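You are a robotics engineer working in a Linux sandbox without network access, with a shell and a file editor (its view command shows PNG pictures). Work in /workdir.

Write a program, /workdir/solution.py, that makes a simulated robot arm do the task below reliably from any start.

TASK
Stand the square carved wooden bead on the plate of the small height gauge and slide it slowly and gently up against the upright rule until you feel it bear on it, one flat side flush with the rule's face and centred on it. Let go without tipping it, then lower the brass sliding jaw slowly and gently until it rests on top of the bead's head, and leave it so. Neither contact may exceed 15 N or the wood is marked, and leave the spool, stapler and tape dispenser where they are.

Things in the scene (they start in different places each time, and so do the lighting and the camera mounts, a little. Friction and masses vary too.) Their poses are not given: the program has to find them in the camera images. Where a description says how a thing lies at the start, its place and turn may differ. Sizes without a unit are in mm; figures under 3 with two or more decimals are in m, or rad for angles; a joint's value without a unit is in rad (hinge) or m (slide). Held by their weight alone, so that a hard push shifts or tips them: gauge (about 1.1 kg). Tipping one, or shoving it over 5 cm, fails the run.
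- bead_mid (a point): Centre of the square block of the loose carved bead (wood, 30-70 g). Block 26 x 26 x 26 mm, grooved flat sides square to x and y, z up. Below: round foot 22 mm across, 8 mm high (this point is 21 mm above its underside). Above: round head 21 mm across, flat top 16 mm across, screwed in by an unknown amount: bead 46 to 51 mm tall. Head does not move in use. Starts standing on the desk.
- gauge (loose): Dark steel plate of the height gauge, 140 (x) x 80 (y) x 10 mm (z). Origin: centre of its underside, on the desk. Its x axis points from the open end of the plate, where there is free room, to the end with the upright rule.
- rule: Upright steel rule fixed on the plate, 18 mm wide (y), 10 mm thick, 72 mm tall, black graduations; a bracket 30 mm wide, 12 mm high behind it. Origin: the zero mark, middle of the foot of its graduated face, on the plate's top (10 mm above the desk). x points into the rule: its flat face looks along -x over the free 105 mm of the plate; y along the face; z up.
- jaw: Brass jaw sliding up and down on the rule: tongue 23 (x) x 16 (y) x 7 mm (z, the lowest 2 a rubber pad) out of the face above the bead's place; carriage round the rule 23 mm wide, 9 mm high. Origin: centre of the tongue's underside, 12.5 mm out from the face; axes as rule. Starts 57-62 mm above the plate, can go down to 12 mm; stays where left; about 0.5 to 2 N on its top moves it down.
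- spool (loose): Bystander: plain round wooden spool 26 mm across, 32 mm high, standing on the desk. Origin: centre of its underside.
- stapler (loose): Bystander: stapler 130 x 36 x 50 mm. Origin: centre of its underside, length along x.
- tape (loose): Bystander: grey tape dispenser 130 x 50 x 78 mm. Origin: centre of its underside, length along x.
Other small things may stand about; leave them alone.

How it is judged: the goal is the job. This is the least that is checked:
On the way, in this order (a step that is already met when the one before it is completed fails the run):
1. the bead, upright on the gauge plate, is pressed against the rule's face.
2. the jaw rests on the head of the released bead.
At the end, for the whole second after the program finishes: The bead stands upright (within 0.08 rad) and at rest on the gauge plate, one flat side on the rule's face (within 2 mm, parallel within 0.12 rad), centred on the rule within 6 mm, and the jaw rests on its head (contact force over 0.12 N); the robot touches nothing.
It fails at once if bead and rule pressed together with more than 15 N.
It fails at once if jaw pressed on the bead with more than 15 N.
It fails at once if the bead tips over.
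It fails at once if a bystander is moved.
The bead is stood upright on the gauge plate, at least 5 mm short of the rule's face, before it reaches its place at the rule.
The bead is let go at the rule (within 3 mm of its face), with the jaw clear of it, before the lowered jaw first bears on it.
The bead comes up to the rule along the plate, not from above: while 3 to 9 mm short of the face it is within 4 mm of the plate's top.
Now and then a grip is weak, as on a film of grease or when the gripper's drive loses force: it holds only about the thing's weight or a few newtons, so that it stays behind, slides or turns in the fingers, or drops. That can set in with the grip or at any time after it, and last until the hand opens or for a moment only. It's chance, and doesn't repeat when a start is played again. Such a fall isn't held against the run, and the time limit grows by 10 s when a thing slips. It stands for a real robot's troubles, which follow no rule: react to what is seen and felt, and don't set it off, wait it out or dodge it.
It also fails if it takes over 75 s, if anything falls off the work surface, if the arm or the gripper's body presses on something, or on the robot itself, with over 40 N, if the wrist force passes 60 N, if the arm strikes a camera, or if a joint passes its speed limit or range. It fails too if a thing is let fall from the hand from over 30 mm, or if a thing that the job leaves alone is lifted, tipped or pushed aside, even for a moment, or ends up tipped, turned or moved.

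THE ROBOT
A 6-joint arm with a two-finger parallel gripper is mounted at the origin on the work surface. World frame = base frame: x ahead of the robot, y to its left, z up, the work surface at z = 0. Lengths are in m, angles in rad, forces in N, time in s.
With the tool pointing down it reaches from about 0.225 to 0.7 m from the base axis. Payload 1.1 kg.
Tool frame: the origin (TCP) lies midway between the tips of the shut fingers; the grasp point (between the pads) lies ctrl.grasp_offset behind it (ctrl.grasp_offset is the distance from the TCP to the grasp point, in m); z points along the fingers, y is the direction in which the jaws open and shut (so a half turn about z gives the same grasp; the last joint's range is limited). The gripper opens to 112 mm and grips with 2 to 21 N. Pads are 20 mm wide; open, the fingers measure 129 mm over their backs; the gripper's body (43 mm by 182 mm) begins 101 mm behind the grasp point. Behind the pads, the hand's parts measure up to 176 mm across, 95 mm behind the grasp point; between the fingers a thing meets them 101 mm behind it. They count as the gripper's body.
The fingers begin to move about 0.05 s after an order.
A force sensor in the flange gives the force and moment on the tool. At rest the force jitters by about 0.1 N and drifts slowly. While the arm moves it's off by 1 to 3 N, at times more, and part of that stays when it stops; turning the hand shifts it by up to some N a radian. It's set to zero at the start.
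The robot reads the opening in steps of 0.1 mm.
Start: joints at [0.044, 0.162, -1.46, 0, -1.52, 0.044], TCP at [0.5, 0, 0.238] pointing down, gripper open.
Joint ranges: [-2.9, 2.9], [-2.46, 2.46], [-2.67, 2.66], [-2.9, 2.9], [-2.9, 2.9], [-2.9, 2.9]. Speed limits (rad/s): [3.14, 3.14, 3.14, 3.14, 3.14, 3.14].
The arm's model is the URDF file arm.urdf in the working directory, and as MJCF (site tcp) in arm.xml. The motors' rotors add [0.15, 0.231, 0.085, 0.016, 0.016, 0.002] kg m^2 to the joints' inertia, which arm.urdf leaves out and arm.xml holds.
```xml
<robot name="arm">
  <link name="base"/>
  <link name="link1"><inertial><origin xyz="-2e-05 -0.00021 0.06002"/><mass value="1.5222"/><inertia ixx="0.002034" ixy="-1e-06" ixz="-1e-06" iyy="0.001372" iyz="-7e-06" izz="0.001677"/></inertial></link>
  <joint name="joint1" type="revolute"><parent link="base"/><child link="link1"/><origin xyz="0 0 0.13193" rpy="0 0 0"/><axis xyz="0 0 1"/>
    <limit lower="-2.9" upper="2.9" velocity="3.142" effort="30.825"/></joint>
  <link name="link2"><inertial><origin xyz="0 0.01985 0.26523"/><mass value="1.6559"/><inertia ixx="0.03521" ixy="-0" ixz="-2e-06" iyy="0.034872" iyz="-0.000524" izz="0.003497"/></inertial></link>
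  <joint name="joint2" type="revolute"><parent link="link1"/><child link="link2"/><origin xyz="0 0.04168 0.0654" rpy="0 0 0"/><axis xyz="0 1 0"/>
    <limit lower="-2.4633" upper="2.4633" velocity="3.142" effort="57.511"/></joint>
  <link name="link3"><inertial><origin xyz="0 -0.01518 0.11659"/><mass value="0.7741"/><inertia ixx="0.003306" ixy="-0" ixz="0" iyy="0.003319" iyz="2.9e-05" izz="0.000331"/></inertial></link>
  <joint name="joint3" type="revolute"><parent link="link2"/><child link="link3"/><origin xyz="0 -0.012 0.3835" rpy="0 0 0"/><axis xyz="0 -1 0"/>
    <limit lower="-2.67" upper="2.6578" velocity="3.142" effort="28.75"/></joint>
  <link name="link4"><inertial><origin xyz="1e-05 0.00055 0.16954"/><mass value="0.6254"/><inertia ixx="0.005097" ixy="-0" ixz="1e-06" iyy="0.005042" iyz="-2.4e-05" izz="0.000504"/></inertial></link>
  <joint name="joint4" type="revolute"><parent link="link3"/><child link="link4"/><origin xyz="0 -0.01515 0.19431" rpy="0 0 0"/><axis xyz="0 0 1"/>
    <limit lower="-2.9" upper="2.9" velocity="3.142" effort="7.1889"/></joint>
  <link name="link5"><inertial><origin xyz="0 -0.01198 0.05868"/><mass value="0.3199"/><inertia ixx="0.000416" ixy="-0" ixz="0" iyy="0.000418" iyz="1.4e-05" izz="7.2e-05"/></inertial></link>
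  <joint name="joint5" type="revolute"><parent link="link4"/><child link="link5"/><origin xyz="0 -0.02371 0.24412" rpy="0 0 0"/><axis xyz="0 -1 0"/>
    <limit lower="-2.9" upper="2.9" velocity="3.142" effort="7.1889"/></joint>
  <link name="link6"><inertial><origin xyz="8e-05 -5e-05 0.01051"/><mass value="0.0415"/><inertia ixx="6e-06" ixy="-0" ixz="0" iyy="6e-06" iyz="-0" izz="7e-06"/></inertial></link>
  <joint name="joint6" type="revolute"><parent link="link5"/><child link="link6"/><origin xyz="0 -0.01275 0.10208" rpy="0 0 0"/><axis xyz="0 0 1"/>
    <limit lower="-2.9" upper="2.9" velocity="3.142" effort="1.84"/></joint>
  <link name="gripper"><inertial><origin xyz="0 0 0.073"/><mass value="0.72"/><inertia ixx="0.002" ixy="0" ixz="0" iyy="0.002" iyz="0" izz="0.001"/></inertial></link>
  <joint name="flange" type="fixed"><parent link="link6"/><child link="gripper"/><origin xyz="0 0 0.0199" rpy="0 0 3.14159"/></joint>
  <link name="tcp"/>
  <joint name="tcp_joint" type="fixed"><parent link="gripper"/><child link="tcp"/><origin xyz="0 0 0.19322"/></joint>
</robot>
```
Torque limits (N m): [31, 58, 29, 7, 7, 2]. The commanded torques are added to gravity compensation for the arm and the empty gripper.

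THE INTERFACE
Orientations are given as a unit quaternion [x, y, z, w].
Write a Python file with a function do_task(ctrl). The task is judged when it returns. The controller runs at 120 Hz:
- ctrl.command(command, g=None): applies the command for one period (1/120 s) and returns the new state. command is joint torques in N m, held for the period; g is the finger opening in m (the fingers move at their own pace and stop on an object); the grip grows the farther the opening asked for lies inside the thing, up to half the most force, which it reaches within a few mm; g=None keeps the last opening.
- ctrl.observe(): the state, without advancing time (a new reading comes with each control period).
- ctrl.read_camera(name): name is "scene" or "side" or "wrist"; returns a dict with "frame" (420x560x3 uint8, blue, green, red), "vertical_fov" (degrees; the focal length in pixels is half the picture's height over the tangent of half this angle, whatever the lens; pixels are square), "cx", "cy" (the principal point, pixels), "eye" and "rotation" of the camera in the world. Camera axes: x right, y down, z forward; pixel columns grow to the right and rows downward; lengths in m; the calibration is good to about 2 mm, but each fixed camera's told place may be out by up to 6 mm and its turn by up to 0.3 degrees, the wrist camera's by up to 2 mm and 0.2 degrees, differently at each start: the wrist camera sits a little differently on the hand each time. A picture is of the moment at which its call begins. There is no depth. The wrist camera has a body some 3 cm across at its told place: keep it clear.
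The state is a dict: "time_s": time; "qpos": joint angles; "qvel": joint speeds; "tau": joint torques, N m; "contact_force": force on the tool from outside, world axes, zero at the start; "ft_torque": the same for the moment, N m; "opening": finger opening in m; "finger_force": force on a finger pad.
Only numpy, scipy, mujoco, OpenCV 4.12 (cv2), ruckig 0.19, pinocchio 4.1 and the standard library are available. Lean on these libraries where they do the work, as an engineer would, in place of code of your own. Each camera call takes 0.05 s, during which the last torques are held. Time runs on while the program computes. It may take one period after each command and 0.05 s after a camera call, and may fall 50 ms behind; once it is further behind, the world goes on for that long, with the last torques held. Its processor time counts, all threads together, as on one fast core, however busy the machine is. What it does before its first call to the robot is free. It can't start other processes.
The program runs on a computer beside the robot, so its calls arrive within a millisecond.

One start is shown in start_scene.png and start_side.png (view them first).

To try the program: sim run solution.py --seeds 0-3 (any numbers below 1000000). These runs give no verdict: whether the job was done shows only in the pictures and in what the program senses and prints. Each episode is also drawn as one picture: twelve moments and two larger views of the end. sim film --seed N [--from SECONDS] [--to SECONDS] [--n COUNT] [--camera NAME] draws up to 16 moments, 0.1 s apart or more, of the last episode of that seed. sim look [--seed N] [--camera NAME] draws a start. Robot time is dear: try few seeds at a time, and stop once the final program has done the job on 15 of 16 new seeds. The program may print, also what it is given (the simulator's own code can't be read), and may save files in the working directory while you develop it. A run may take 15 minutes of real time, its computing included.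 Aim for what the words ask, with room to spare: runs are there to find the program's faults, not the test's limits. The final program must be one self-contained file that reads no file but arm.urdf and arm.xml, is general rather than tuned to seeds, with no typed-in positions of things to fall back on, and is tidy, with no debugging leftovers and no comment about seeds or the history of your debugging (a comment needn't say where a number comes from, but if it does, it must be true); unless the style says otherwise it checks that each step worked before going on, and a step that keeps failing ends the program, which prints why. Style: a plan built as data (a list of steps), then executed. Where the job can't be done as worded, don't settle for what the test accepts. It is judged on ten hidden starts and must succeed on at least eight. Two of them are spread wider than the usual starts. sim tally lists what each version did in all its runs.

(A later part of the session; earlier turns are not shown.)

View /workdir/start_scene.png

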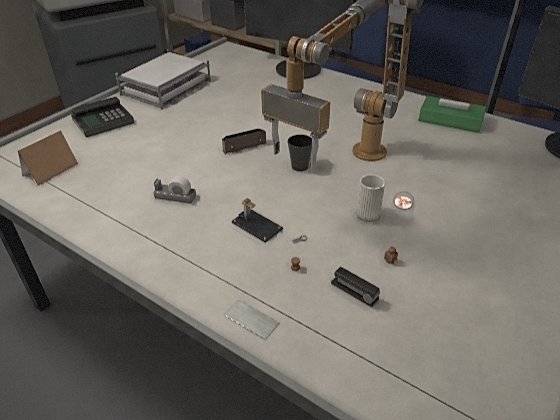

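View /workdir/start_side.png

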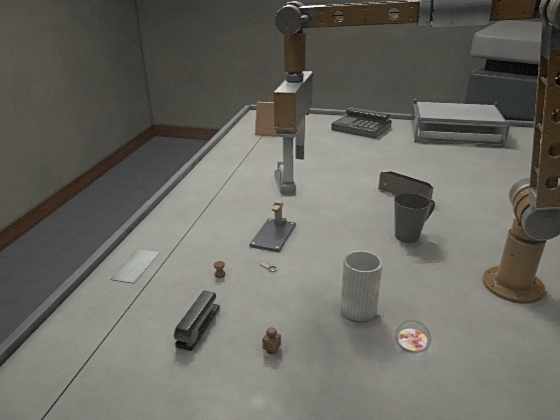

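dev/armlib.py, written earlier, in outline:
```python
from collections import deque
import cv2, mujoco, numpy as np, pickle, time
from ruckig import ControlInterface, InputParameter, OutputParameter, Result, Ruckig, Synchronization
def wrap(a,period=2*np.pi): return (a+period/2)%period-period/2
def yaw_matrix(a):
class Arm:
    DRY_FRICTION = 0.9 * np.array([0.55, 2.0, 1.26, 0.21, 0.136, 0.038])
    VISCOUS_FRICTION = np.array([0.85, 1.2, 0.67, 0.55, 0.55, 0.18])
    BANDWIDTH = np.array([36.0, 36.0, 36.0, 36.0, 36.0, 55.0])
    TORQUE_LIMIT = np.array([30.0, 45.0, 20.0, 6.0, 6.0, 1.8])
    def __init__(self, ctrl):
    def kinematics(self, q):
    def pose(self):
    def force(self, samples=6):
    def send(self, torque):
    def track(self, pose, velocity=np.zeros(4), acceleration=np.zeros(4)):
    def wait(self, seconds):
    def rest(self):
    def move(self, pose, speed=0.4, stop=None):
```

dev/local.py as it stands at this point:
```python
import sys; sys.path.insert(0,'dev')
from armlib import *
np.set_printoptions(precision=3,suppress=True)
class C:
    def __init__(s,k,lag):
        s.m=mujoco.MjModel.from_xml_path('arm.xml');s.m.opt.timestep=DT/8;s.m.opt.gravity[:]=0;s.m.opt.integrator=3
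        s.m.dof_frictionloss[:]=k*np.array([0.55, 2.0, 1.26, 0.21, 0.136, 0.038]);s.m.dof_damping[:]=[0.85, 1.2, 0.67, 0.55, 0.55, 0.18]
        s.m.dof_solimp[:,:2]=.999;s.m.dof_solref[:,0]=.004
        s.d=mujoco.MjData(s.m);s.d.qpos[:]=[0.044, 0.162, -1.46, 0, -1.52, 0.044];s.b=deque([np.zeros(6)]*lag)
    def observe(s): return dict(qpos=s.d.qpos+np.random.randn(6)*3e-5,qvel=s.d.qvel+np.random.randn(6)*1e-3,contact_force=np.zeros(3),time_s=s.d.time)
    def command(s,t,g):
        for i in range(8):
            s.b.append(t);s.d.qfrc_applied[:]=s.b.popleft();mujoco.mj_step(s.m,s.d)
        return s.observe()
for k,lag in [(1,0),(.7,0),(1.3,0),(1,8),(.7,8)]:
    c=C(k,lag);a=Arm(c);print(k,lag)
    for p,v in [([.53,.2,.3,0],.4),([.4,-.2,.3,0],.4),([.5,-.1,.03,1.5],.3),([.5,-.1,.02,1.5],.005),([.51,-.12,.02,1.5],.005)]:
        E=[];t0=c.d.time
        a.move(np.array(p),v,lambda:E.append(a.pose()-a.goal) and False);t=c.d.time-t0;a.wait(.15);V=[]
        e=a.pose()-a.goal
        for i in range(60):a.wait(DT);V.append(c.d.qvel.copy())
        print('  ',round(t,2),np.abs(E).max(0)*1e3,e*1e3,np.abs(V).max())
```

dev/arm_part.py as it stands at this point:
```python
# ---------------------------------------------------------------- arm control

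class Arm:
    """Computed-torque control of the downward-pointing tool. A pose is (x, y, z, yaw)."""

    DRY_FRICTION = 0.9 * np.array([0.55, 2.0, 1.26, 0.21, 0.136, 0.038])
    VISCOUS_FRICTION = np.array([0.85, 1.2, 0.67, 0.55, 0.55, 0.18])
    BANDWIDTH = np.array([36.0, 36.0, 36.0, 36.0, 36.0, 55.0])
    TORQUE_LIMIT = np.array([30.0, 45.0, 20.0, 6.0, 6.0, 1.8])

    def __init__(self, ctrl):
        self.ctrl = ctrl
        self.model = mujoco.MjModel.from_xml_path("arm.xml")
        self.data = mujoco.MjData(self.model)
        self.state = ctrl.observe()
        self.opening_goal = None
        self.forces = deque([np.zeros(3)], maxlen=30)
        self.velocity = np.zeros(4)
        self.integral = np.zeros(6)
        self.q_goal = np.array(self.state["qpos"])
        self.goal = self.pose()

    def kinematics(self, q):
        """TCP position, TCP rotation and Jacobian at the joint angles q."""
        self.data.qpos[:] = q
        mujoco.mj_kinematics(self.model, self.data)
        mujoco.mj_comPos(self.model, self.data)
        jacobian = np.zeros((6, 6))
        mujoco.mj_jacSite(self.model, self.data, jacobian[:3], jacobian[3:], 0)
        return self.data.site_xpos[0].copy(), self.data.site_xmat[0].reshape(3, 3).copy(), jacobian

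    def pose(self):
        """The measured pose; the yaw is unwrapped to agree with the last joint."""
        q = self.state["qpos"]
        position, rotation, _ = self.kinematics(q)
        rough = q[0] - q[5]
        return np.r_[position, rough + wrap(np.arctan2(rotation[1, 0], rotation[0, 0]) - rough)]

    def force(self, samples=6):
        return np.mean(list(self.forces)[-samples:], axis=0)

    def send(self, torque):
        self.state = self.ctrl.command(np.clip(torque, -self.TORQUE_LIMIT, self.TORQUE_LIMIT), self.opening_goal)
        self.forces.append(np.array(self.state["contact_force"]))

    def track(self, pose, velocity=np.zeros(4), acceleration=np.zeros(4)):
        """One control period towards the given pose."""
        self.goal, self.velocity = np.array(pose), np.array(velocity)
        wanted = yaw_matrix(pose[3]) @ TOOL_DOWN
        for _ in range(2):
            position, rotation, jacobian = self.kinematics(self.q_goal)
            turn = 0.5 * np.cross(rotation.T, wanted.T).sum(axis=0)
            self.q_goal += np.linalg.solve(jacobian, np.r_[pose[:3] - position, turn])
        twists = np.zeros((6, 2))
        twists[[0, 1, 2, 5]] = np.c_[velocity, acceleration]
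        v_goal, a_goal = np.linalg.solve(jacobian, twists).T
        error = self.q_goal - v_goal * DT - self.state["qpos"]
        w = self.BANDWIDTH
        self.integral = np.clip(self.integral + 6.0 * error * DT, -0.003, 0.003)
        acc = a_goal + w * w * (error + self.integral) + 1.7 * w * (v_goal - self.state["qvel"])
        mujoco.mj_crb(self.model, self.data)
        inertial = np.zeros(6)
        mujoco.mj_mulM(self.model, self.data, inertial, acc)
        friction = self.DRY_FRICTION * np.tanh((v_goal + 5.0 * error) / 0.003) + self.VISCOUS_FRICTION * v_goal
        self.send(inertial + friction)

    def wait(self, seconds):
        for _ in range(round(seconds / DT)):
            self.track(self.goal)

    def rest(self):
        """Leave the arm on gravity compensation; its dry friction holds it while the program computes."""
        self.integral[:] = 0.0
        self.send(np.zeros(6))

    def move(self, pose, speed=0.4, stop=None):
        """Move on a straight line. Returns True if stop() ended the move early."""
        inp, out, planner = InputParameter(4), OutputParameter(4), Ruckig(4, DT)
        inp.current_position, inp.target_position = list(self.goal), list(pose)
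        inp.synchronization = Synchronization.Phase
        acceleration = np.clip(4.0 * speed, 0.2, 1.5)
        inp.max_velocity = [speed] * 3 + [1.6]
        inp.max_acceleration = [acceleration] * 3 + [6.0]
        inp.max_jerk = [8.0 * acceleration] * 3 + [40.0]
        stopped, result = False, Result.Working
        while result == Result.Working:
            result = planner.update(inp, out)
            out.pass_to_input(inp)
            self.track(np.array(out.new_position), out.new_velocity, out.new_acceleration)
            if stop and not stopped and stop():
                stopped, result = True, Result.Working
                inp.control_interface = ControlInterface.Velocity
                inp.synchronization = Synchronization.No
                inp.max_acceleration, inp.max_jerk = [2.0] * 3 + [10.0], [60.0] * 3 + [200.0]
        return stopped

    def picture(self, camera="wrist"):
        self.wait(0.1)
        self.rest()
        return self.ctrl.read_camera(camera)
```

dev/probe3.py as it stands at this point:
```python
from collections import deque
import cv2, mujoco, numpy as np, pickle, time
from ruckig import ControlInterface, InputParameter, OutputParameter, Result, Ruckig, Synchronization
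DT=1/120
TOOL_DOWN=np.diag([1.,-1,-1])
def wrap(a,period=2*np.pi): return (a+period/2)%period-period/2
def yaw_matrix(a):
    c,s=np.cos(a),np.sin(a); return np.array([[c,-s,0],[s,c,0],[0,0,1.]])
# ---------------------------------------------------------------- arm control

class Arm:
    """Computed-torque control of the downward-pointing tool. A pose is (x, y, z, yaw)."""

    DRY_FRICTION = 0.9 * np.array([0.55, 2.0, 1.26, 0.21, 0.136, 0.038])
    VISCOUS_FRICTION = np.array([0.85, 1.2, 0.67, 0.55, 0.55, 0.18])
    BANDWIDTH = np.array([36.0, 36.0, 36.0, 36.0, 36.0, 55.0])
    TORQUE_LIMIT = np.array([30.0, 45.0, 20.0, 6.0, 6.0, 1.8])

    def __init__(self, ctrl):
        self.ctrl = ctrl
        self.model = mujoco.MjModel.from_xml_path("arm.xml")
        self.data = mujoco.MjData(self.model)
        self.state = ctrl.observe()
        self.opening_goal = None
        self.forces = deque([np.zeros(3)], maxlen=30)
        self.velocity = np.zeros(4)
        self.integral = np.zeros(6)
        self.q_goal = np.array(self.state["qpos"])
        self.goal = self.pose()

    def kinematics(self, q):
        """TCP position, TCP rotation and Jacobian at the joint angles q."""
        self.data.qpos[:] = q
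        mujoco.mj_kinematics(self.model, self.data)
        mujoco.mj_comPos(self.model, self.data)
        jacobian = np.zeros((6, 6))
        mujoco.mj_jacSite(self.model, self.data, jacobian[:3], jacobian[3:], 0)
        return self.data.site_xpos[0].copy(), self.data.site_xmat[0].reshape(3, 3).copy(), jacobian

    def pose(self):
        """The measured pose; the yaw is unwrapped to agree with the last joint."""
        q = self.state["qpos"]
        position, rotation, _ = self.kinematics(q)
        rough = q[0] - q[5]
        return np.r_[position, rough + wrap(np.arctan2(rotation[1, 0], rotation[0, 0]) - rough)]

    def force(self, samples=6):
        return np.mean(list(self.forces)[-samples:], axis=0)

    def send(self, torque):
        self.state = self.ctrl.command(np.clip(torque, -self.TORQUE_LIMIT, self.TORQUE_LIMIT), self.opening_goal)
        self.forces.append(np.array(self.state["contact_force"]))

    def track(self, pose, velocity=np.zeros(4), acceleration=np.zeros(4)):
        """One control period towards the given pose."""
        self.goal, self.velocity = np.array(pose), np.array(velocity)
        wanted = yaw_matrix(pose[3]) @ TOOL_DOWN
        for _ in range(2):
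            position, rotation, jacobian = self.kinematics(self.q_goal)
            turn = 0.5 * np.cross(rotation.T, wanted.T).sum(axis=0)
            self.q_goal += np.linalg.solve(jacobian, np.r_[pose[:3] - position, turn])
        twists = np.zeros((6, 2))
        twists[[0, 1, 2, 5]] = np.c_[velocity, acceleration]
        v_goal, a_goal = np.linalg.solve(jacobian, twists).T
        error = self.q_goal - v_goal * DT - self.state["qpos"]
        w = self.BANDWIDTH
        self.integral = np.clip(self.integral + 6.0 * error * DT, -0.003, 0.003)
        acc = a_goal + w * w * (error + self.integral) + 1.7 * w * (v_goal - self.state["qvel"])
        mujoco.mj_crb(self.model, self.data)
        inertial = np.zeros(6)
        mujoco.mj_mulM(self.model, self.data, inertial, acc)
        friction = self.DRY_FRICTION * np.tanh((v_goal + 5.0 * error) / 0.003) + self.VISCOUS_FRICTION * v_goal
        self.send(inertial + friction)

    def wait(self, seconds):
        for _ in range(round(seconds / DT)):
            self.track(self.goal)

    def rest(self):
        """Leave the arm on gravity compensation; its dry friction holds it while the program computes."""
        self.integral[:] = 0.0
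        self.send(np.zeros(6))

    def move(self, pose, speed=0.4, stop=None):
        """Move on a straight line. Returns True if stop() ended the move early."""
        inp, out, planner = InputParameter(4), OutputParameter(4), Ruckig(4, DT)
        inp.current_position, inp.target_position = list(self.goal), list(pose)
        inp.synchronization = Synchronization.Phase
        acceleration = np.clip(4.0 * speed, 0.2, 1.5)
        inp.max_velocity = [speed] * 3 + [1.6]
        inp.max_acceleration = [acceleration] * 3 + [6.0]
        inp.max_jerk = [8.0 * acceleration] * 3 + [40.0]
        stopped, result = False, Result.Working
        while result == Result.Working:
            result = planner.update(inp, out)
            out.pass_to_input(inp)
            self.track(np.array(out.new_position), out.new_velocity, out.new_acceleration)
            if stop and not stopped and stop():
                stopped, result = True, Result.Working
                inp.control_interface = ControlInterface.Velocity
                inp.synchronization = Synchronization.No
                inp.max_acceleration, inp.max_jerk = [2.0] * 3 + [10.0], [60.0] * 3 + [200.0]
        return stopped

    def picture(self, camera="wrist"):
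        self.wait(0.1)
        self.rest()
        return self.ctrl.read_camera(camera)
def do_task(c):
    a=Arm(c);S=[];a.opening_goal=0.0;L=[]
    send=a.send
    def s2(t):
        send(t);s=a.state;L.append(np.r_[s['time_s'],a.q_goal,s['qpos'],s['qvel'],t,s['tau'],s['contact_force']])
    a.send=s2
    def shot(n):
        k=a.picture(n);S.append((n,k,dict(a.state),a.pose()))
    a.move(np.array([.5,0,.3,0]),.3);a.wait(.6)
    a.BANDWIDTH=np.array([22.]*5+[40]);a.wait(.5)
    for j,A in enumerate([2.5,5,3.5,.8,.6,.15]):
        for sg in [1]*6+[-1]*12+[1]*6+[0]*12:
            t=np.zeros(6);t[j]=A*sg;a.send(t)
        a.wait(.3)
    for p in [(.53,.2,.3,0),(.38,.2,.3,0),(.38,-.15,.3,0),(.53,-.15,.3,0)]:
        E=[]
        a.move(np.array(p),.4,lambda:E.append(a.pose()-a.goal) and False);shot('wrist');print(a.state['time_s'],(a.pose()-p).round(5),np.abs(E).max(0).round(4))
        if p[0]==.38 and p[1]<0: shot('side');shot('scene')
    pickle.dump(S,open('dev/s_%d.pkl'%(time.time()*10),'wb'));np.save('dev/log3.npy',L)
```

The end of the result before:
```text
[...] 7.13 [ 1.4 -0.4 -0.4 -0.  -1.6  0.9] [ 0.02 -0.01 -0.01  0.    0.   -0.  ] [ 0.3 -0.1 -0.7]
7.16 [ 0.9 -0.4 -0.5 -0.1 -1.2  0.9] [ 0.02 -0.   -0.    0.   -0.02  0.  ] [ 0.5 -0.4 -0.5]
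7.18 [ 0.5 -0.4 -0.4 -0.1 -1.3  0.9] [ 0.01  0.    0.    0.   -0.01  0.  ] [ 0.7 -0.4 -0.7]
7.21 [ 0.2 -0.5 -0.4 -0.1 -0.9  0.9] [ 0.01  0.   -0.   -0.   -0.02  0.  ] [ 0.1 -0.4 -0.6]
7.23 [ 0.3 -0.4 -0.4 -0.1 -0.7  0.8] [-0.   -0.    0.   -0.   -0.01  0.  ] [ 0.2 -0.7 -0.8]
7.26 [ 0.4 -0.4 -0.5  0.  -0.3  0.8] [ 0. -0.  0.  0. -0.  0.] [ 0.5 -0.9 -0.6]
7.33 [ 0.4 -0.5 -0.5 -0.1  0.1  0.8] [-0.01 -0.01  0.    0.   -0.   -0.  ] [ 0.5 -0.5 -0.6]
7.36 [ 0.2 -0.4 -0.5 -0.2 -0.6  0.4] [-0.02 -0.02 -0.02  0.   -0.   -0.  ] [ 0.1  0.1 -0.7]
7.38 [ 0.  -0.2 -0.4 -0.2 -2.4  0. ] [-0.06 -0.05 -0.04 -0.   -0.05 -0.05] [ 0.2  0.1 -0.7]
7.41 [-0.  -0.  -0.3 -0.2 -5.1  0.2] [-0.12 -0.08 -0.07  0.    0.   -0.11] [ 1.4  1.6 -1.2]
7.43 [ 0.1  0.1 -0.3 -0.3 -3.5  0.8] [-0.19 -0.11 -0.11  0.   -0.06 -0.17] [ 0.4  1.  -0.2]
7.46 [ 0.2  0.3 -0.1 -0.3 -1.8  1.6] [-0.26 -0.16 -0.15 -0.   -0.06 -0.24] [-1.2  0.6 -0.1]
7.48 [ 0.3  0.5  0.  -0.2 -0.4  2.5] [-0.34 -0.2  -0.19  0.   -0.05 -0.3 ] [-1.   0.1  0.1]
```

```bash
cd /workdir; python - <<'E'
s=open('dev/arm_part.py').read()
s=s.replace('''    BANDWIDTH = np.array([36.0, 36.0, 36.0, 36.0, 36.0, 55.0])
''','''    STIFFNESS = np.array([450.0, 1000.0, 550.0, 80.0, 50.0, 7.0])
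    DAMPING = np.array([24.0, 38.0, 17.0, 2.0, 1.8, 0.15])
    INTEGRAL_RATE = 4.0
''')
a=s.index('        w = self.BANDWIDTH');b=s.index('    def wait')
s=s[:a]+'''        self.integral = np.clip(self.integral + self.INTEGRAL_RATE * error * DT, -0.003, 0.003)
        feedback = (self.STIFFNESS * (error + self.integral)
                    + self.DAMPING * (v_goal - a_goal * DT - self.state["qvel"]))
        mujoco.mj_crb(self.model, self.data)
        inertial = np.zeros(6)
        mujoco.mj_mulM(self.model, self.data, inertial, a_goal)
        friction = self.DRY_FRICTION * np.tanh((v_goal + self.LAM * error) / 0.003) + self.VISCOUS_FRICTION * v_goal
        self.send(feedback + inertial + friction)

'''+s[b:]
s=s.replace("    INTEGRAL_RATE","    LAM = 3.0\n    INTEGRAL_RATE",1)
open('dev/arm_part.py','w').write(s)
E
cat dev/head.py dev/arm_part.py > dev/armlib.py
cat > dev/local.py <<'E'
import sys; sys.path.insert(0,'dev')
from armlib import *
np.set_printoptions(precision=2,suppress=True,linewidth=160)
class C:
    def __init__(s,k,ks=1):
        s.m=mujoco.MjModel.from_xml_path('arm.xml');s.N=20;s.h=s.m.opt.timestep=DT/s.N;s.J=s.m.dof_armature.copy();s.m.dof_armature[:]=[0,0,0,.002,.001,.0005]
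        s.fc=k*np.array([0.55, 2.0, 1.26, 0.21, 0.136, 0.038]);s.b=np.array([0.85, 1.2, 0.67, 0.55, 0.55, 0.18])
        s.K=ks*np.array([3000,10000,5000,1000,400,100.]);s.C=np.array([8,15,8,.8,.4,.05]);s.bl=np.array([2,2,2,1.5,1.7,2])*1e-3
        s.d=mujoco.MjData(s.m);s.d.qpos[:]=[0.044, 0.162, -1.46, 0, -1.52, 0.044];s.d2=mujoco.MjData(s.m);g=s.g();s.th=s.d.qpos+g/s.K+np.sign(g.round(1))*s.bl;s.w=np.zeros(6)
    def g(s): s.d2.qpos[:]=s.d.qpos;mujoco.mj_forward(s.m,s.d2);return s.d2.qfrc_bias.copy()
    def observe(s): return dict(qpos=s.d.qpos+np.random.randn(6)*3e-5,qvel=s.w+np.random.randn(6)*1e-3,contact_force=np.zeros(3),time_s=s.d.time)
    def command(s,t,g):
        t=t+s.g()
        for i in range(s.N):
            x=s.th-s.d.qpos;z=x-np.clip(x,-s.bl,s.bl);ts=s.K*z+(z!=0)*s.C*(s.w-s.d.qvel)
            w=s.w+s.h*(t-ts-s.b*s.w)/s.J;f=s.h*s.fc/s.J;s.w=w-np.clip(w,-f,f);s.th+=s.h*s.w
            s.d.qfrc_applied[:]=ts;mujoco.mj_step(s.m,s.d)
        return s.observe()
def test(k,ks=1,**kw):
    c=C(k,ks);a=Arm(c);print(k,ks,kw)
    for n,v in kw.items():setattr(a,n,v)
    for p,v in [([.53,.2,.3,0],.4),([.65,-.2,.2,0],.4),([.5,-.1,.03,1.5],.3),([.5,-.1,.02,1.5],.005),([.505,-.12,.02,1.5],.008)]:
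        E=[];t0=c.d.time
        a.move(np.array(p),v,lambda:E.append(a.pose()-a.goal) and False);t=c.d.time-t0;a.wait(.15);V=[]
        e=a.pose()-a.goal
        for i in range(60):a.wait(DT);V.append(a.pose()-a.goal)
        print('  ',round(t,2),np.abs(E).max(0)*1e3,e*1e3,np.abs(V).max(0)*1e3)
if __name__=='__main__':
  test(1);test(1,LAM=0);test(1,LAM=1,INTEGRAL_RATE=2);test(.75);test(1.3);test(1,.5);test(1,DAMPING=Arm.DAMPING*1.4)
E
python dev/local.py
```

```text
1 1 {}
   0.89 [0.5  1.56 0.21 3.6 ] [-0.2  -0.74 -0.06 -3.42] [0.21 1.99 0.13 4.88]
   1.4 [0.88 2.11 0.41 3.21] [-0.44  0.78 -0.13 -0.83] [1.07 1.98 0.17 4.2 ]
   1.36 [1.11 2.48 0.22 6.11] [ 0.38 -0.36 -0.   -1.81] [0.86 1.45 0.08 4.29]
   2.12 [0.99 1.55 0.36 5.21] [1.06 1.16 0.17 3.92] [1.11 1.48 0.2  4.69]
   2.64 [1.88 1.56 0.75 5.76] [ 0.04 -0.07 -0.   -1.54] [1.07 1.52 0.06 4.79]
1 1 {'LAM': 0}
   0.89 [0.54 1.73 0.17 3.91] [-0.28 -0.83 -0.1  -0.78] [0.95 2.04 0.11 6.04]
   1.4 [1.06 2.27 0.42 4.51] [-0.37  1.11 -0.05 -1.57] [0.41 2.75 0.15 7.18]
   1.36 [1.89 2.32 0.25 5.88] [ 0.49 -0.38  0.   -2.14] [0.78 1.88 0.05 4.77]
   2.12 [0.91 1.88 0.26 5.31] [0.34 0.16 0.12 0.62] [0.79 1.4  0.17 5.02]
   2.64 [1.37 1.76 0.6  5.77] [ 0.69  1.24 -0.01  3.66] [0.73 1.48 0.08 4.27]
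1 1 {'LAM': 1, 'INTEGRAL_RATE': 2}
   0.89 [0.51 1.73 0.16 3.17] [-0.27 -0.73 -0.07 -2.32] [0.58 1.68 0.1  4.97]
   1.4 [0.82 2.18 0.38 4.95] [-0.26  1.04 -0.09  0.58] [0.74 2.11 0.11 4.94]
   1.36 [0.8  2.14 0.2  5.1 ] [ 0.26 -0.71 -0.08 -2.26] [0.4  1.48 0.11 4.23]
   2.12 [0.96 1.47 0.36 5.43] [-0.23 -0.58  0.05  0.05] [0.88 1.36 0.11 4.27]
   2.64 [1.46 1.53 0.39 5.21] [-0.9  -0.89 -0.02 -1.13] [0.93 1.38 0.08 4.31]
0.75 1 {}
   0.89 [0.41 1.71 0.13 3.84] [-0.02 -0.57 -0.06  1.71] [0.97 1.96 0.13 5.52]
   1.4 [0.73 2.07 0.31 4.61] [ 0.24  0.65 -0.06 -0.41] [1.3  1.89 0.13 5.15]
   1.36 [1.05 2.45 0.28 6.39] [ 0.09 -0.2  -0.03 -1.78] [0.92 1.39 0.12 4.57]
   2.12 [0.88 1.71 0.13 5.53] [-0.94 -1.41  0.1  -5.09] [1.19 1.63 0.14 5.44]
   2.64 [1.12 1.79 0.15 5.55] [ 0.07 -0.42 -0.02 -1.66] [1.14 1.75 0.1  5.66]
1.3 1 {}
   0.89 [0.61 1.68 0.29 3.53] [-0.34 -0.76 -0.04 -2.44] [0.86 1.82 0.1  5.59]
   1.4 [1.27 2.23 1.14 4.49] [-0.19  0.69 -0.11  2.08] [0.76 2.14 0.12 3.5 ]
   1.36 [1.77 2.46 0.28 6.43] [ 0.43 -0.43  0.   -1.37] [0.6  1.49 0.04 5.75]
   2.12 [1.07 1.57 0.7  5.7 ] [0.93 0.93 0.09 1.61] [1.   1.45 0.14 5.47]
   2.64 [1.92 1.65 0.87 6.6 ] [-0.81 -1.19  0.01 -1.46] [0.91 1.54 0.05 3.83]
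1 0.5 {}
   0.89 [0.57 1.63 0.18 3.33] [-0.36 -0.77 -0.02  0.19] [1.39 1.69 0.08 4.6 ]
   1.4 [0.95 2.61 0.31 5.54] [-0.35  0.89  0.01  1.25] [1.28 2.63 0.05 6.26]
   1.36 [1.53 3.08 0.29 6.71] [ 0.7  -0.1  -0.07 -0.45] [1.25 1.84 0.16 6.02]
   2.12 [1.26 1.93 0.5  6.13] [-0.97 -1.66  0.1  -3.78] [1.21 1.81 0.14 5.61]
   2.64 [1.35 1.8  0.48 5.87] [1.26 1.81 0.06 4.11] [1.37 1.79 0.18 5.46]
1 1 {'DAMPING': array([33.6 , 53.2 , 23.8 ,  2.8 ,  2.52,  0.21])}
   0.89 [4.29 1.54 5.05 3.26] [ 1.54  0.32  1.93 -3.15] [2.82 1.15 4.14 4.81]
   1.4 [ 4.27  2.02 12.55  4.11] [0.5  0.4  1.57 3.27] [2.74 2.31 8.38 4.67]
   1.36 [8.9  3.14 7.11 5.55] [ 1.39 -0.95  0.14  0.54] [4.26 1.72 3.39 5.24]
   2.12 [3.19 2.16 2.6  5.7 ] [ 0.66 -0.91  0.39 -2.73] [1.81 1.74 1.07 4.71]
   2.64 [1.95 1.98 1.9  5.56] [ 0.66  0.08  0.21 -1.1 ] [1.9  1.83 1.27 5.58]
```

```bash
cd /workdir; python - <<'E'
s=open('dev/arm_part.py').read()
s=s.replace('''        self.state = self.ctrl.command(np.clip(torque, -self.TORQUE_LIMIT, self.TORQUE_LIMIT), self.opening_goal)
''','''        before = self.state
        self.state = self.ctrl.command(np.clip(torque, -self.TORQUE_LIMIT, self.TORQUE_LIMIT), self.opening_goal)
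        if self.state["time_s"] - before["time_s"] > 1.5 * DT:
            self.q_motor += self.state["qpos"] - before["qpos"]
        else:
            self.q_motor += 0.5 * (before["qvel"] + self.state["qvel"]) * DT
        self.q_motor += self.BLEND_RATE * DT * (self.state["qpos"] - self.q_motor)
''')
s=s.replace('''        self.goal = self.pose()
''','''        self.q_motor = self.q_goal.copy()
        self.goal = self.pose()
''',1)
s=s.replace('v_goal * DT - self.state["qpos"]','v_goal * DT - self.q_motor')
s=s.replace("    LAM =","    BLEND_RATE = np.array([2.0, 20.0, 20.0, 10.0, 2.0, 3.0])\n    LAM =")
s=s.replace("[24.0, 38.0, 17.0, 2.0, 1.8, 0.15]","[20.0, 33.0, 14.0, 1.8, 1.6, 0.15]").replace("[450.0, 1000.0, 550.0,","[500.0, 1000.0, 500.0,")
open('dev/arm_part.py','w').write(s)
E
cat dev/head.py dev/arm_part.py > dev/armlib.py
python -c "
import sys; sys.path.insert(0,'dev')
from local import *
test(1);test(1,BLEND_RATE=np.array([5,20,20,10,5,5.]));test(1,BLEND_RATE=np.array([1,20,20,10,1,2.]));test(.75);test(1.3);test(1,.5);test(1,DAMPING=Arm.DAMPING*1.3)"
```

```text
1 1 {}
   0.89 [0.73 2.87 0.16 2.32] [-0.21  0.33 -0.09  0.68] [0.76 1.24 0.14 0.9 ]
   1.4 [0.79 3.81 0.41 5.57] [-0.52 -0.35  0.03 -1.56] [0.65 0.54 0.07 2.35]
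   1.36 [1.14 1.91 0.24 5.14] [ 0.31  0.39 -0.05 -0.11] [0.67 0.49 0.1  2.42]
   2.12 [0.81 1.34 0.37 4.74] [ 0.04 -0.82  0.06 -1.71] [0.75 1.27 0.14 1.78]
   2.64 [0.85 1.84 0.63 4.92] [ 0.17 -0.51 -0.03 -3.29] [0.54 0.89 0.07 3.45]
1 1 {'BLEND_RATE': array([ 5., 20., 20., 10.,  5.,  5.])}
   0.89 [0.74 2.85 0.2  2.4 ] [-0.12 -0.35 -0.02  0.33] [0.53 1.33 0.11 2.48]
   1.4 [0.77 3.55 0.41 5.6 ] [-0.37  0.23  0.04 -0.96] [0.45 0.41 0.05 2.5 ]
   1.36 [1.15 2.15 0.22 4.51] [ 0.26 -0.12 -0.05 -1.28] [0.5  0.75 0.12 3.78]
   2.12 [0.48 1.63 0.44 5.13] [ 0.45 -0.38  0.16 -1.13] [0.51 1.44 0.2  4.15]
   2.64 [1.25 1.54 0.67 5.53] [-0.59 -0.04  0.   -0.8 ] [0.57 1.56 0.06 3.25]
1 1 {'BLEND_RATE': array([ 1., 20., 20., 10.,  1.,  2.])}
   0.89 [0.75 2.73 0.14 2.37] [-0.28  0.55 -0.08  1.11] [0.63 1.   0.13 1.44]
   1.4 [0.81 3.79 0.43 4.86] [-0.59 -0.82 -0.   -2.  ] [0.86 0.81 0.07 3.33]
   1.36 [0.75 1.65 0.22 5.08] [ 0.08  0.4  -0.    0.8 ] [0.61 0.4  0.07 3.06]
   2.12 [0.72 1.27 0.38 3.98] [-0.05 -0.79  0.12 -3.18] [0.68 1.03 0.16 3.49]
   2.64 [0.79 1.76 0.62 6.91] [-0.3  -0.24  0.01  1.38] [0.73 1.36 0.07 3.51]
0.75 1 {}
   0.89 [0.65 2.92 0.15 2.11] [-0.35  0.38 -0.08  0.88] [0.85 0.94 0.15 1.31]
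   1.4 [0.98 3.95 0.4  5.82] [-0.76 -0.46 -0.06 -1.88] [0.78 0.53 0.08 2.77]
   1.36 [1.07 1.82 0.24 4.91] [0.27 0.32 0.01 0.08] [0.69 0.3  0.07 2.72]
   2.12 [0.67 0.87 0.22 3.04] [0.46 1.07 0.11 0.96] [0.48 1.3  0.17 2.03]
   2.64 [0.65 1.23 0.3  3.21] [ 0.36 -0.4  -0.01 -2.11] [0.62 0.67 0.06 2.13]
1.3 1 {}
   0.89 [0.88 2.86 0.35 2.8 ] [-0.27  0.23 -0.09  0.8 ] [0.79 1.31 0.11 1.25]
   1.4 [1.08 3.89 1.28 5.74] [-0.45 -0.35 -0.06 -1.51] [0.6  0.59 0.11 2.22]
   1.36 [1.19 2.2  0.26 5.57] [ 0.13  0.36 -0.05 -0.11] [0.64 0.46 0.12 3.88]
   2.12 [0.87 1.33 0.81 4.38] [-0.76 -0.66  0.06 -3.5 ] [0.75 0.62 0.13 3.45]
   2.64 [0.99 2.39 0.84 7.59] [ 0.24 -0.25  0.02 -3.14] [0.37 1.03 0.06 3.81]
1 0.5 {}
   0.89 [0.83 3.24 0.19 2.69] [-0.25 -0.13 -0.08  0.33] [0.62 1.72 0.09 0.6 ]
   1.4 [0.96 4.61 0.39 6.86] [-0.08  1.16  0.18  0.68] [0.6  2.17 0.2  4.22]
   1.36 [1.12 1.8  0.78 5.42] [ 0.38 -0.01  0.01 -0.47] [0.72 0.77 0.07 4.32]
   2.12 [0.93 1.41 0.33 4.14] [ 0.31 -0.14  0.11 -1.54] [0.54 1.31 0.17 4.26]
   2.64 [0.85 1.32 0.66 4.81] [ 0.03 -0.88  0.02 -3.29] [0.27 1.05 0.07 3.88]
1 1 {'DAMPING': array([26.  , 42.9 , 18.2 ,  2.34,  2.08,  0.2 ])}
   0.89 [0.72 2.88 0.51 2.33] [-0.51  0.14 -0.43  0.49] [0.82 1.35 0.47 0.59]
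   1.4 [1.2  3.66 2.11 5.34] [-0.44 -0.38 -1.02 -0.67] [0.49 1.63 0.77 1.82]
   1.36 [3.83 2.77 2.54 5.45] [-1.87  0.84 -1.39 -1.23] [2.1  0.87 1.65 3.23]
   2.12 [2.91 1.72 2.14 4.29] [-1.87 -0.71 -0.79 -2.93] [2.12 1.19 1.11 3.71]
   2.64 [2.04 1.87 1.36 6.42] [-2.21 -0.24 -1.51 -2.5 ] [2.35 1.41 1.45 3.97]
```

```bash
cd /workdir; rm dev/s_280650.pkl; sed -i 's/\[20.0, 33.0, 14.0, 1.8, 1.6, 0.15\]/[20.0, 30.0, 12.0, 1.8, 1.6, 0.15]/; s/\[500.0, 1000.0, 500.0,/[500.0, 900.0, 450.0,/; s/\[2.0, 20.0, 20.0, 10.0, 2.0, 3.0\]/[3.0, 20.0, 20.0, 10.0, 3.0, 3.0]/' dev/arm_part.py; cat dev/head.py dev/arm_part.py > dev/probe3.py; cat >> dev/probe3.py <<'E'
def do_task(c):
    a=Arm(c);S=[];a.opening_goal=0.0;L=[]
    send=a.send
    def s2(t):
        send(t);s=a.state;L.append(np.r_[s['time_s'],a.pose()-a.goal,s['qvel'],t,s['contact_force']])
    a.send=s2
    def shot(n):
        k=a.picture(n);S.append((n,k,dict(a.state),a.pose()))
    for p in [(.53,.2,.3,0),(.38,.2,.3,0),(.38,-.15,.3,0),(.53,-.15,.3,0)]:
        E=[]
        a.move(np.array(p),.4,lambda:E.append(a.pose()-a.goal) and False);shot('wrist');print(a.state['time_s'],(a.pose()-p).round(5),np.abs(E).max(0).round(4))
        if p[0]==.38 and p[1]<0: shot('side');shot('scene')
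    a.move(np.array([.62,-.1,.17,0]));a.wait(.6);a.move(np.array([.62,-.11,.17,0]),.006);a.move(np.array([.62,-.11,.16,0]),.006)
    p=a.pose();a.rest();t=time.process_time()
    while time.process_time()-t<1.5:pass
    a.rest();print(a.state['time_s'],a.pose()-p)
    pickle.dump(S,open('dev/s_%d.pkl'%(time.time()*10),'wb'));np.save('dev/log3.npy',L)
E
sim run dev/probe3.py --seeds 10,14,23;  python -c "
import numpy as np
np.set_printoptions(precision=2,suppress=True,linewidth=200)
L=np.load('dev/log3.npy')
for l in L[-560::8]:print(l[0].round(2),l[1:5]*1e3,l[11:17],l[17:])
"; ls dev/*.pkl
```

```text
seed 10: ran (11.19 s, 0.29 s of it while the program computed)
  peaks (forces smoothed over 0.04 s; joint_speed as a share of its limit): {'wrist_N': 2.05, 'joint_speed': 0.35}
  printed:
    1.0 [-1.38e-03  2.50e-04 -8.00e-05 -8.31e-03] [0.0023 0.0042 0.0008 0.0238]
    1.9333 [-0.00031  0.00076 -0.00011 -0.00471] [0.0027 0.0026 0.0005 0.011 ]
    3.3667 [-5.000e-04 -4.800e-04 -6.000e-05  1.426e-02] [0.0013 0.0054 0.0005 0.0449]
    4.6167 [-4.70e-04  3.30e-04  9.00e-05 -3.35e-03] [0.0021 0.003  0.0002 0.0068]
    9.8917 [-2.21465285e-05 -1.66722360e-06 -6.67437109e-05  2.15337941e-05]
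seed 14: ran (11.22 s, 0.32 s of it while the program computed)
  peaks (forces smoothed over 0.04 s; joint_speed as a share of its limit): {'wrist_N': 2.07, 'joint_speed': 0.35}
  printed:
    1.0 [-1.44e-03  1.80e-04 -6.00e-05 -8.41e-03] [0.0023 0.0042 0.0008 0.0236]
    1.9333 [-0.00028  0.00073 -0.0001  -0.00483] [0.0027 0.0027 0.0005 0.0112]
    3.3667 [-5.400e-04 -4.900e-04 -4.000e-05  1.439e-02] [0.0012 0.0054 0.0005 0.0449]
    4.6167 [-0.00051  0.00037  0.00011 -0.00331] [0.0021 0.003  0.0002 0.0069]
    9.9167 [-5.04133057e-05 -3.84333705e-05 -5.45297850e-05 -9.60482647e-05]
seed 23: ran (11.18 s, 0.28 s of it while the program computed)
  peaks (forces smoothed over 0.04 s; joint_speed as a share of its limit): {'wrist_N': 2.05, 'joint_speed': 0.35}
  printed:
    1.0 [-1.46e-03  1.70e-04 -3.00e-05 -8.43e-03] [0.0023 0.0042 0.0009 0.0237]
    1.9333 [-0.00032  0.00077 -0.00011 -0.00481] [0.0028 0.0027 0.0005 0.0112]
    3.3667 [-5.400e-04 -5.100e-04 -8.000e-05  1.412e-02] [0.0013 0.0054 0.0005 0.0449]
    4.6167 [-0.00046  0.00043  0.0001  -0.00311] [0.0021 0.003  0.0002 0.0068]
    9.8833 [-3.95389707e-05 -3.88251311e-06 -8.91351729e-05 -2.29496399e-05]
seed 10 drawn, picture: /workdir/pics/film_10_10.png
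seed 14 drawn, picture: /workdir/pics/film_10_14.png
seed 23 drawn, picture: /workdir/pics/film_10_23.png
3 run
4.94 [ 0.68 -0.19 -0.35 -5.49] [ 1.5   5.2  -1.87  0.11  0.63  0.09] [0.17 0.9  1.73]
5.01 [ 1.94 -0.03 -0.33 -7.24] [ 0.97  4.03 -1.31 -0.    0.53  0.09] [-2.18 -1.48  0.57]
5.08 [ 3.07  0.19 -0.33 -8.55] [ 0.58  2.69  1.76 -0.12  0.38  0.08] [ 0.29 -0.56 -1.03]
5.14 [ 5.13  1.21 -0.54 -7.33] [ 0.43  0.23  2.2  -0.23  0.09  0.07] [-2.59 -1.33 -1.75]
5.21 [ 5.07  3.64 -0.47 -2.61] [-1.58 -0.57  2.36 -0.31  0.06  0.05] [-0.83  1.47 -1.39]
5.28 [ 4.06  2.86 -0.02 -1.51] [-0.58 -0.54  2.12 -0.33  0.02  0.04] [ 0.69  0.24 -1.52]
5.34 [ 3.14  1.15  0.28 -3.04] [ 0.12  0.98  1.58 -0.22  0.05  0.03] [ 0.34  0.02 -0.48]
5.41 [ 2.74  0.42  0.44 -4.04] [-0.43  1.49  0.07 -0.13 -0.19 -0.02] [ 0.01  0.63 -0.28]
5.48 [ 1.96  0.    0.38 -4.84] [-0.57  1.95 -0.14 -0.13 -0.15 -0.05] [ 0.16  0.11 -0.28]
5.54 [ 0.82 -0.36  0.49 -4.3 ] [-0.49  2.   -0.07 -0.13 -0.14 -0.04] [-0.38  0.12 -0.27]
5.61 [-0.42 -0.54  0.32 -4.26] [-0.35  2.22 -0.13 -0.13 -0.13 -0.04] [-0.6   0.39  0.3 ]
5.68 [-0.18 -0.89  0.47 -4.12] [-0.08  2.35 -0.11 -0.14 -0.04 -0.04] [-0.65  0.09 -0.01]
5.74 [-0.09 -1.11  0.34 -4.11] [ 0.22  2.25 -0.2  -0.15 -0.04 -0.04] [-0.64  0.04 -0.24]
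5.81 [-0.13 -1.26  0.42 -3.95] [ 0.55  2.49 -0.2  -0.13 -0.04 -0.04] [-0.64  0.08  0.07]
5.88 [-0.17 -1.27  0.35 -3.77] [ 0.6   2.5  -0.21 -0.14 -0.05 -0.04] [-0.45  0.09 -0.15]
5.94 [-0.13 -1.    0.31 -3.06] [ 0.58  2.4  -0.32 -0.15 -0.04 -0.04] [-0.2   0.32  0.26]
6.01 [-0.13 -0.61  0.2  -2.28] [ 0.48  2.13 -0.2  -0.16 -0.04 -0.04] [-0.34  0.26 -0.54]
6.08 [-0.11 -0.21  0.17 -0.02] [-0.31  2.84  0.7  -0.17 -0.07 -0.04] [-0.34  0.28 -0.05]
6.14 [-0.18  0.45 -0.5   2.04] [-0.52  1.77  1.09 -0.16 -0.08 -0.04] [-0.14 -0.12 -1.02]
6.21 [-0.11  0.95 -0.21  2.61] [-0.62  2.28  1.17 -0.17 -0.09 -0.04] [-0.32  0.01 -0.46]
6.28 [-0.04  1.4  -0.31  3.14] [-0.59  2.39  1.25 -0.17 -0.09 -0.04] [-0.13  0.13 -0.33]
6.34 [-0.    1.75 -0.35  3.56] [-0.57  2.28  1.34 -0.18 -0.09 -0.04] [-0.14  0.13 -0.44]
6.41 [ 0.15  2.03 -0.18  3.88] [-0.58  2.45  1.25 -0.18 -0.08 -0.04] [-0.46  0.39 -0.21]
6.48 [ 0.23  1.88 -0.13  3.58] [-0.8   2.44  1.23 -0.19 -0.09 -0.04] [-0.37  0.02  0.09]
6.54 [ 0.06  1.24 -0.29  2.5 ] [-0.52  2.25  1.38 -0.19 -0.1  -0.04] [-0.11  0.44 -0.04]
6.61 [ 0.05  0.62 -0.11  1.32] [-0.54  2.45  1.3  -0.2  -0.1  -0.04] [-0.36  0.2   0.2 ]
6.68 [ 0.01 -0.    0.05  0.33] [-0.49  2.59  1.15 -0.2  -0.12 -0.04] [-0.2  -0.09 -0.42]
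6.74 [-0.1  -0.42 -0.17 -0.28] [-0.54  2.36  1.3  -0.21 -0.13 -0.04] [-0.29  0.32 -0.26]
6.81 [-0.24 -0.79 -0.2  -0.94] [-0.49  2.26  1.36 -0.21 -0.15 -0.04] [-0.16  0.21 -0.09]
6.88 [-0.24 -1.15  0.02 -1.54] [-0.51  2.56  1.21 -0.21 -0.15 -0.04] [-0.11  0.32 -0.24]
6.94 [-0.3  -1.37  0.02 -1.93] [-0.54  2.58  1.16 -0.21 -0.13 -0.04] [-0.09  0.34 -0.19]
7.01 [-0.39 -1.47 -0.22 -2.07] [-0.43  2.29  1.38 -0.22 -0.14 -0.04] [-0.09  0.31 -0.67]
7.08 [-0.24 -1.23 -0.07 -1.55] [-0.5   2.4   1.27 -0.18 -0.15 -0.04] [ 0.08  0.45 -0.79]
7.14 [-0.08 -0.77  0.1  -0.81] [-0.64  2.7   1.19 -0.18 -0.16 -0.04] [ 0.15 -0.22 -0.77]
7.21 [-0.11 -0.4  -0.06 -0.28] [-0.6   2.3   1.29 -0.18 -0.13 -0.04] [ 0.14 -0.1  -0.84]
7.28 [-0.17 -0.1  -0.17  0.19] [-0.62  2.32  1.37 -0.19 -0.14 -0.04] [-0.21  0.04 -0.42]
7.34 [0.01 0.06 0.03 0.5 ] [-0.6   2.45  1.19 -0.19 -0.14 -0.04] [-0.12  0.28 -0.1 ]
7.41 [0.04 0.19 0.   0.69] [-0.58  2.44  1.23 -0.18 -0.15 -0.04] [-0.41  0.25  0.12]
7.48 [ 0.    0.26 -0.09  0.72] [-0.58  2.36  1.37 -0.19 -0.15 -0.04] [-0.32  0.64 -0.04]
7.54 [-0.01  0.19  0.01  0.63] [-0.56  2.51  1.28 -0.2  -0.13 -0.04] [-0.56  0.39 -0.03]
7.61 [0.04 0.11 0.06 0.55] [-0.54  2.54  1.23 -0.19 -0.14 -0.04] [-0.89  0.31 -0.31]
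7.68 [-0.04  0.06 -0.12  0.42] [-0.57  2.29  1.32 -0.18 -0.15 -0.04] [-0.29  0.23 -0.2 ]
7.74 [-0.03  0.01 -0.05  0.34] [-0.46  1.55  1.02 -0.18 -0.13 -0.03] [-0.22  0.06 -0.06]
7.81 [-0.1  -0.28 -0.12 -0.16] [-0.17  1.15  0.46 -0.2  -0.09 -0.01] [-0.08  0.52 -0.6 ]
7.88 [-0.14 -0.5   0.09 -0.52] [-0.08  1.99 -0.98 -0.19  0.06 -0.  ] [-0.29  0.03 -0.24]
7.94 [-0.17 -0.57  0.41 -0.7 ] [ 0.13  2.43 -1.31 -0.2   0.12 -0.  ] [-0.53  0.32 -0.17]
8.01 [-0.18 -0.54  0.65 -0.66] [ 0.35  2.74 -1.43 -0.19  0.16 -0.  ] [-0.65 -0.04 -0.32]
8.07 [-0.34 -0.45  0.17 -0.57] [ 0.48  2.22 -1.22 -0.19  0.15  0.  ] [-0.32  0.24 -0.21]
8.14 [-0.32 -0.49  0.13 -0.63] [ 0.56  2.31 -1.18 -0.2   0.15  0.  ] [-0.48  0.56 -0.33]
8.21 [-0.05 -0.51  0.34 -0.5 ] [ 0.6   2.6  -1.37 -0.2   0.14  0.  ] [-0.56  0.36 -0.14]
8.28 [ 0.05 -0.42  0.15 -0.4 ] [ 0.51  2.32 -1.29 -0.21  0.14  0.  ] [-0.32  0.32  0.03]
8.34 [-0.07 -0.33 -0.05 -0.2 ] [ 0.55  2.33 -1.22 -0.2   0.15  0.01] [-0.06  0.29  0.38]
8.41 [-0.   -0.29  0.18 -0.2 ] [ 0.56  2.58 -1.3  -0.21  0.15  0.01] [-0.33  0.26  0.31]
8.48 [ 0.08 -0.26  0.17 -0.12] [ 0.58  2.48 -1.4  -0.21  0.15  0.01] [-0.08  0.27  0.58]
8.54 [ 0.06 -0.14 -0.03  0.05] [ 0.53  2.31 -1.19 -0.22  0.14  0.01] [-0.53  0.01  0.03]
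8.61 [ 0.03 -0.09  0.    0.16] [ 0.53  2.37 -1.24 -0.21  0.15  0.01] [-0.46  0.03  0.99]
8.68 [ 0.15 -0.13  0.11  0.1 ] [ 0.55  2.46 -1.36 -0.21  0.14  0.01] [-0.38 -0.03  0.71]
8.74 [ 0.09 -0.12 -0.    0.12] [ 0.59  2.35 -1.26 -0.21  0.15  0.01] [-0.68 -0.    0.2 ]
8.81 [ 0.02 -0.08 -0.04  0.14] [ 0.61  2.37 -1.22 -0.21  0.14  0.01] [-0.97 -0.29 -0.09]
8.88 [ 0.05 -0.08  0.09  0.11] [ 0.54  2.55 -1.32 -0.21  0.14  0.01] [-1.01 -0.08  0.37]
8.94 [ 0.13 -0.02 -0.03  0.23] [ 0.53  2.37 -1.24 -0.22  0.14  0.01] [-0.89 -0.25  0.31]
9.01 [ 0.01  0.01 -0.12  0.28] [ 0.56  2.32 -1.23 -0.22  0.15  0.01] [-0.47 -0.01  0.43]
9.07 [0.06 0.02 0.05 0.28] [ 0.57  2.42 -1.32 -0.22  0.15  0.01] [-0.07 -0.47  0.38]
9.14 [0.13 0.01 0.03 0.33] [ 0.62  2.41 -1.31 -0.22  0.14  0.01] [ 0.   -0.29  0.52]
9.21 [ 0.08 -0.02 -0.07  0.27] [ 0.59  2.43 -1.25 -0.22  0.14  0.01] [-0.51 -0.67 -0.11]
9.28 [ 0.06 -0.02 -0.02  0.26] [ 0.58  2.36 -1.28 -0.21  0.14  0.02] [-0.38 -0.65 -0.56]
9.34 [ 0.12 -0.01  0.04  0.3 ] [ 0.57  2.44 -1.32 -0.21  0.14  0.02] [-0.18 -0.62 -0.62]
9.41 [ 0.08  0.02 -0.07  0.3 ] [ 0.59  2.43 -1.25 -0.22  0.14  0.02] [-0.37 -0.62 -0.31]
9.48 [ 0.02  0.03 -0.06  0.26] [ 0.59  2.3  -1.25 -0.22  0.15  0.02] [-0.13 -0.41 -0.76]
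9.54 [0.1  0.03 0.02 0.34] [ 0.58  1.66 -0.9  -0.23  0.11  0.02] [-0.32 -0.13 -0.5 ]
dev/p1.pkl
dev/s_17992172009.pkl
dev/s_17992174113.pkl
dev/s_17992174115.pkl
dev/s_17992174124.pkl
```

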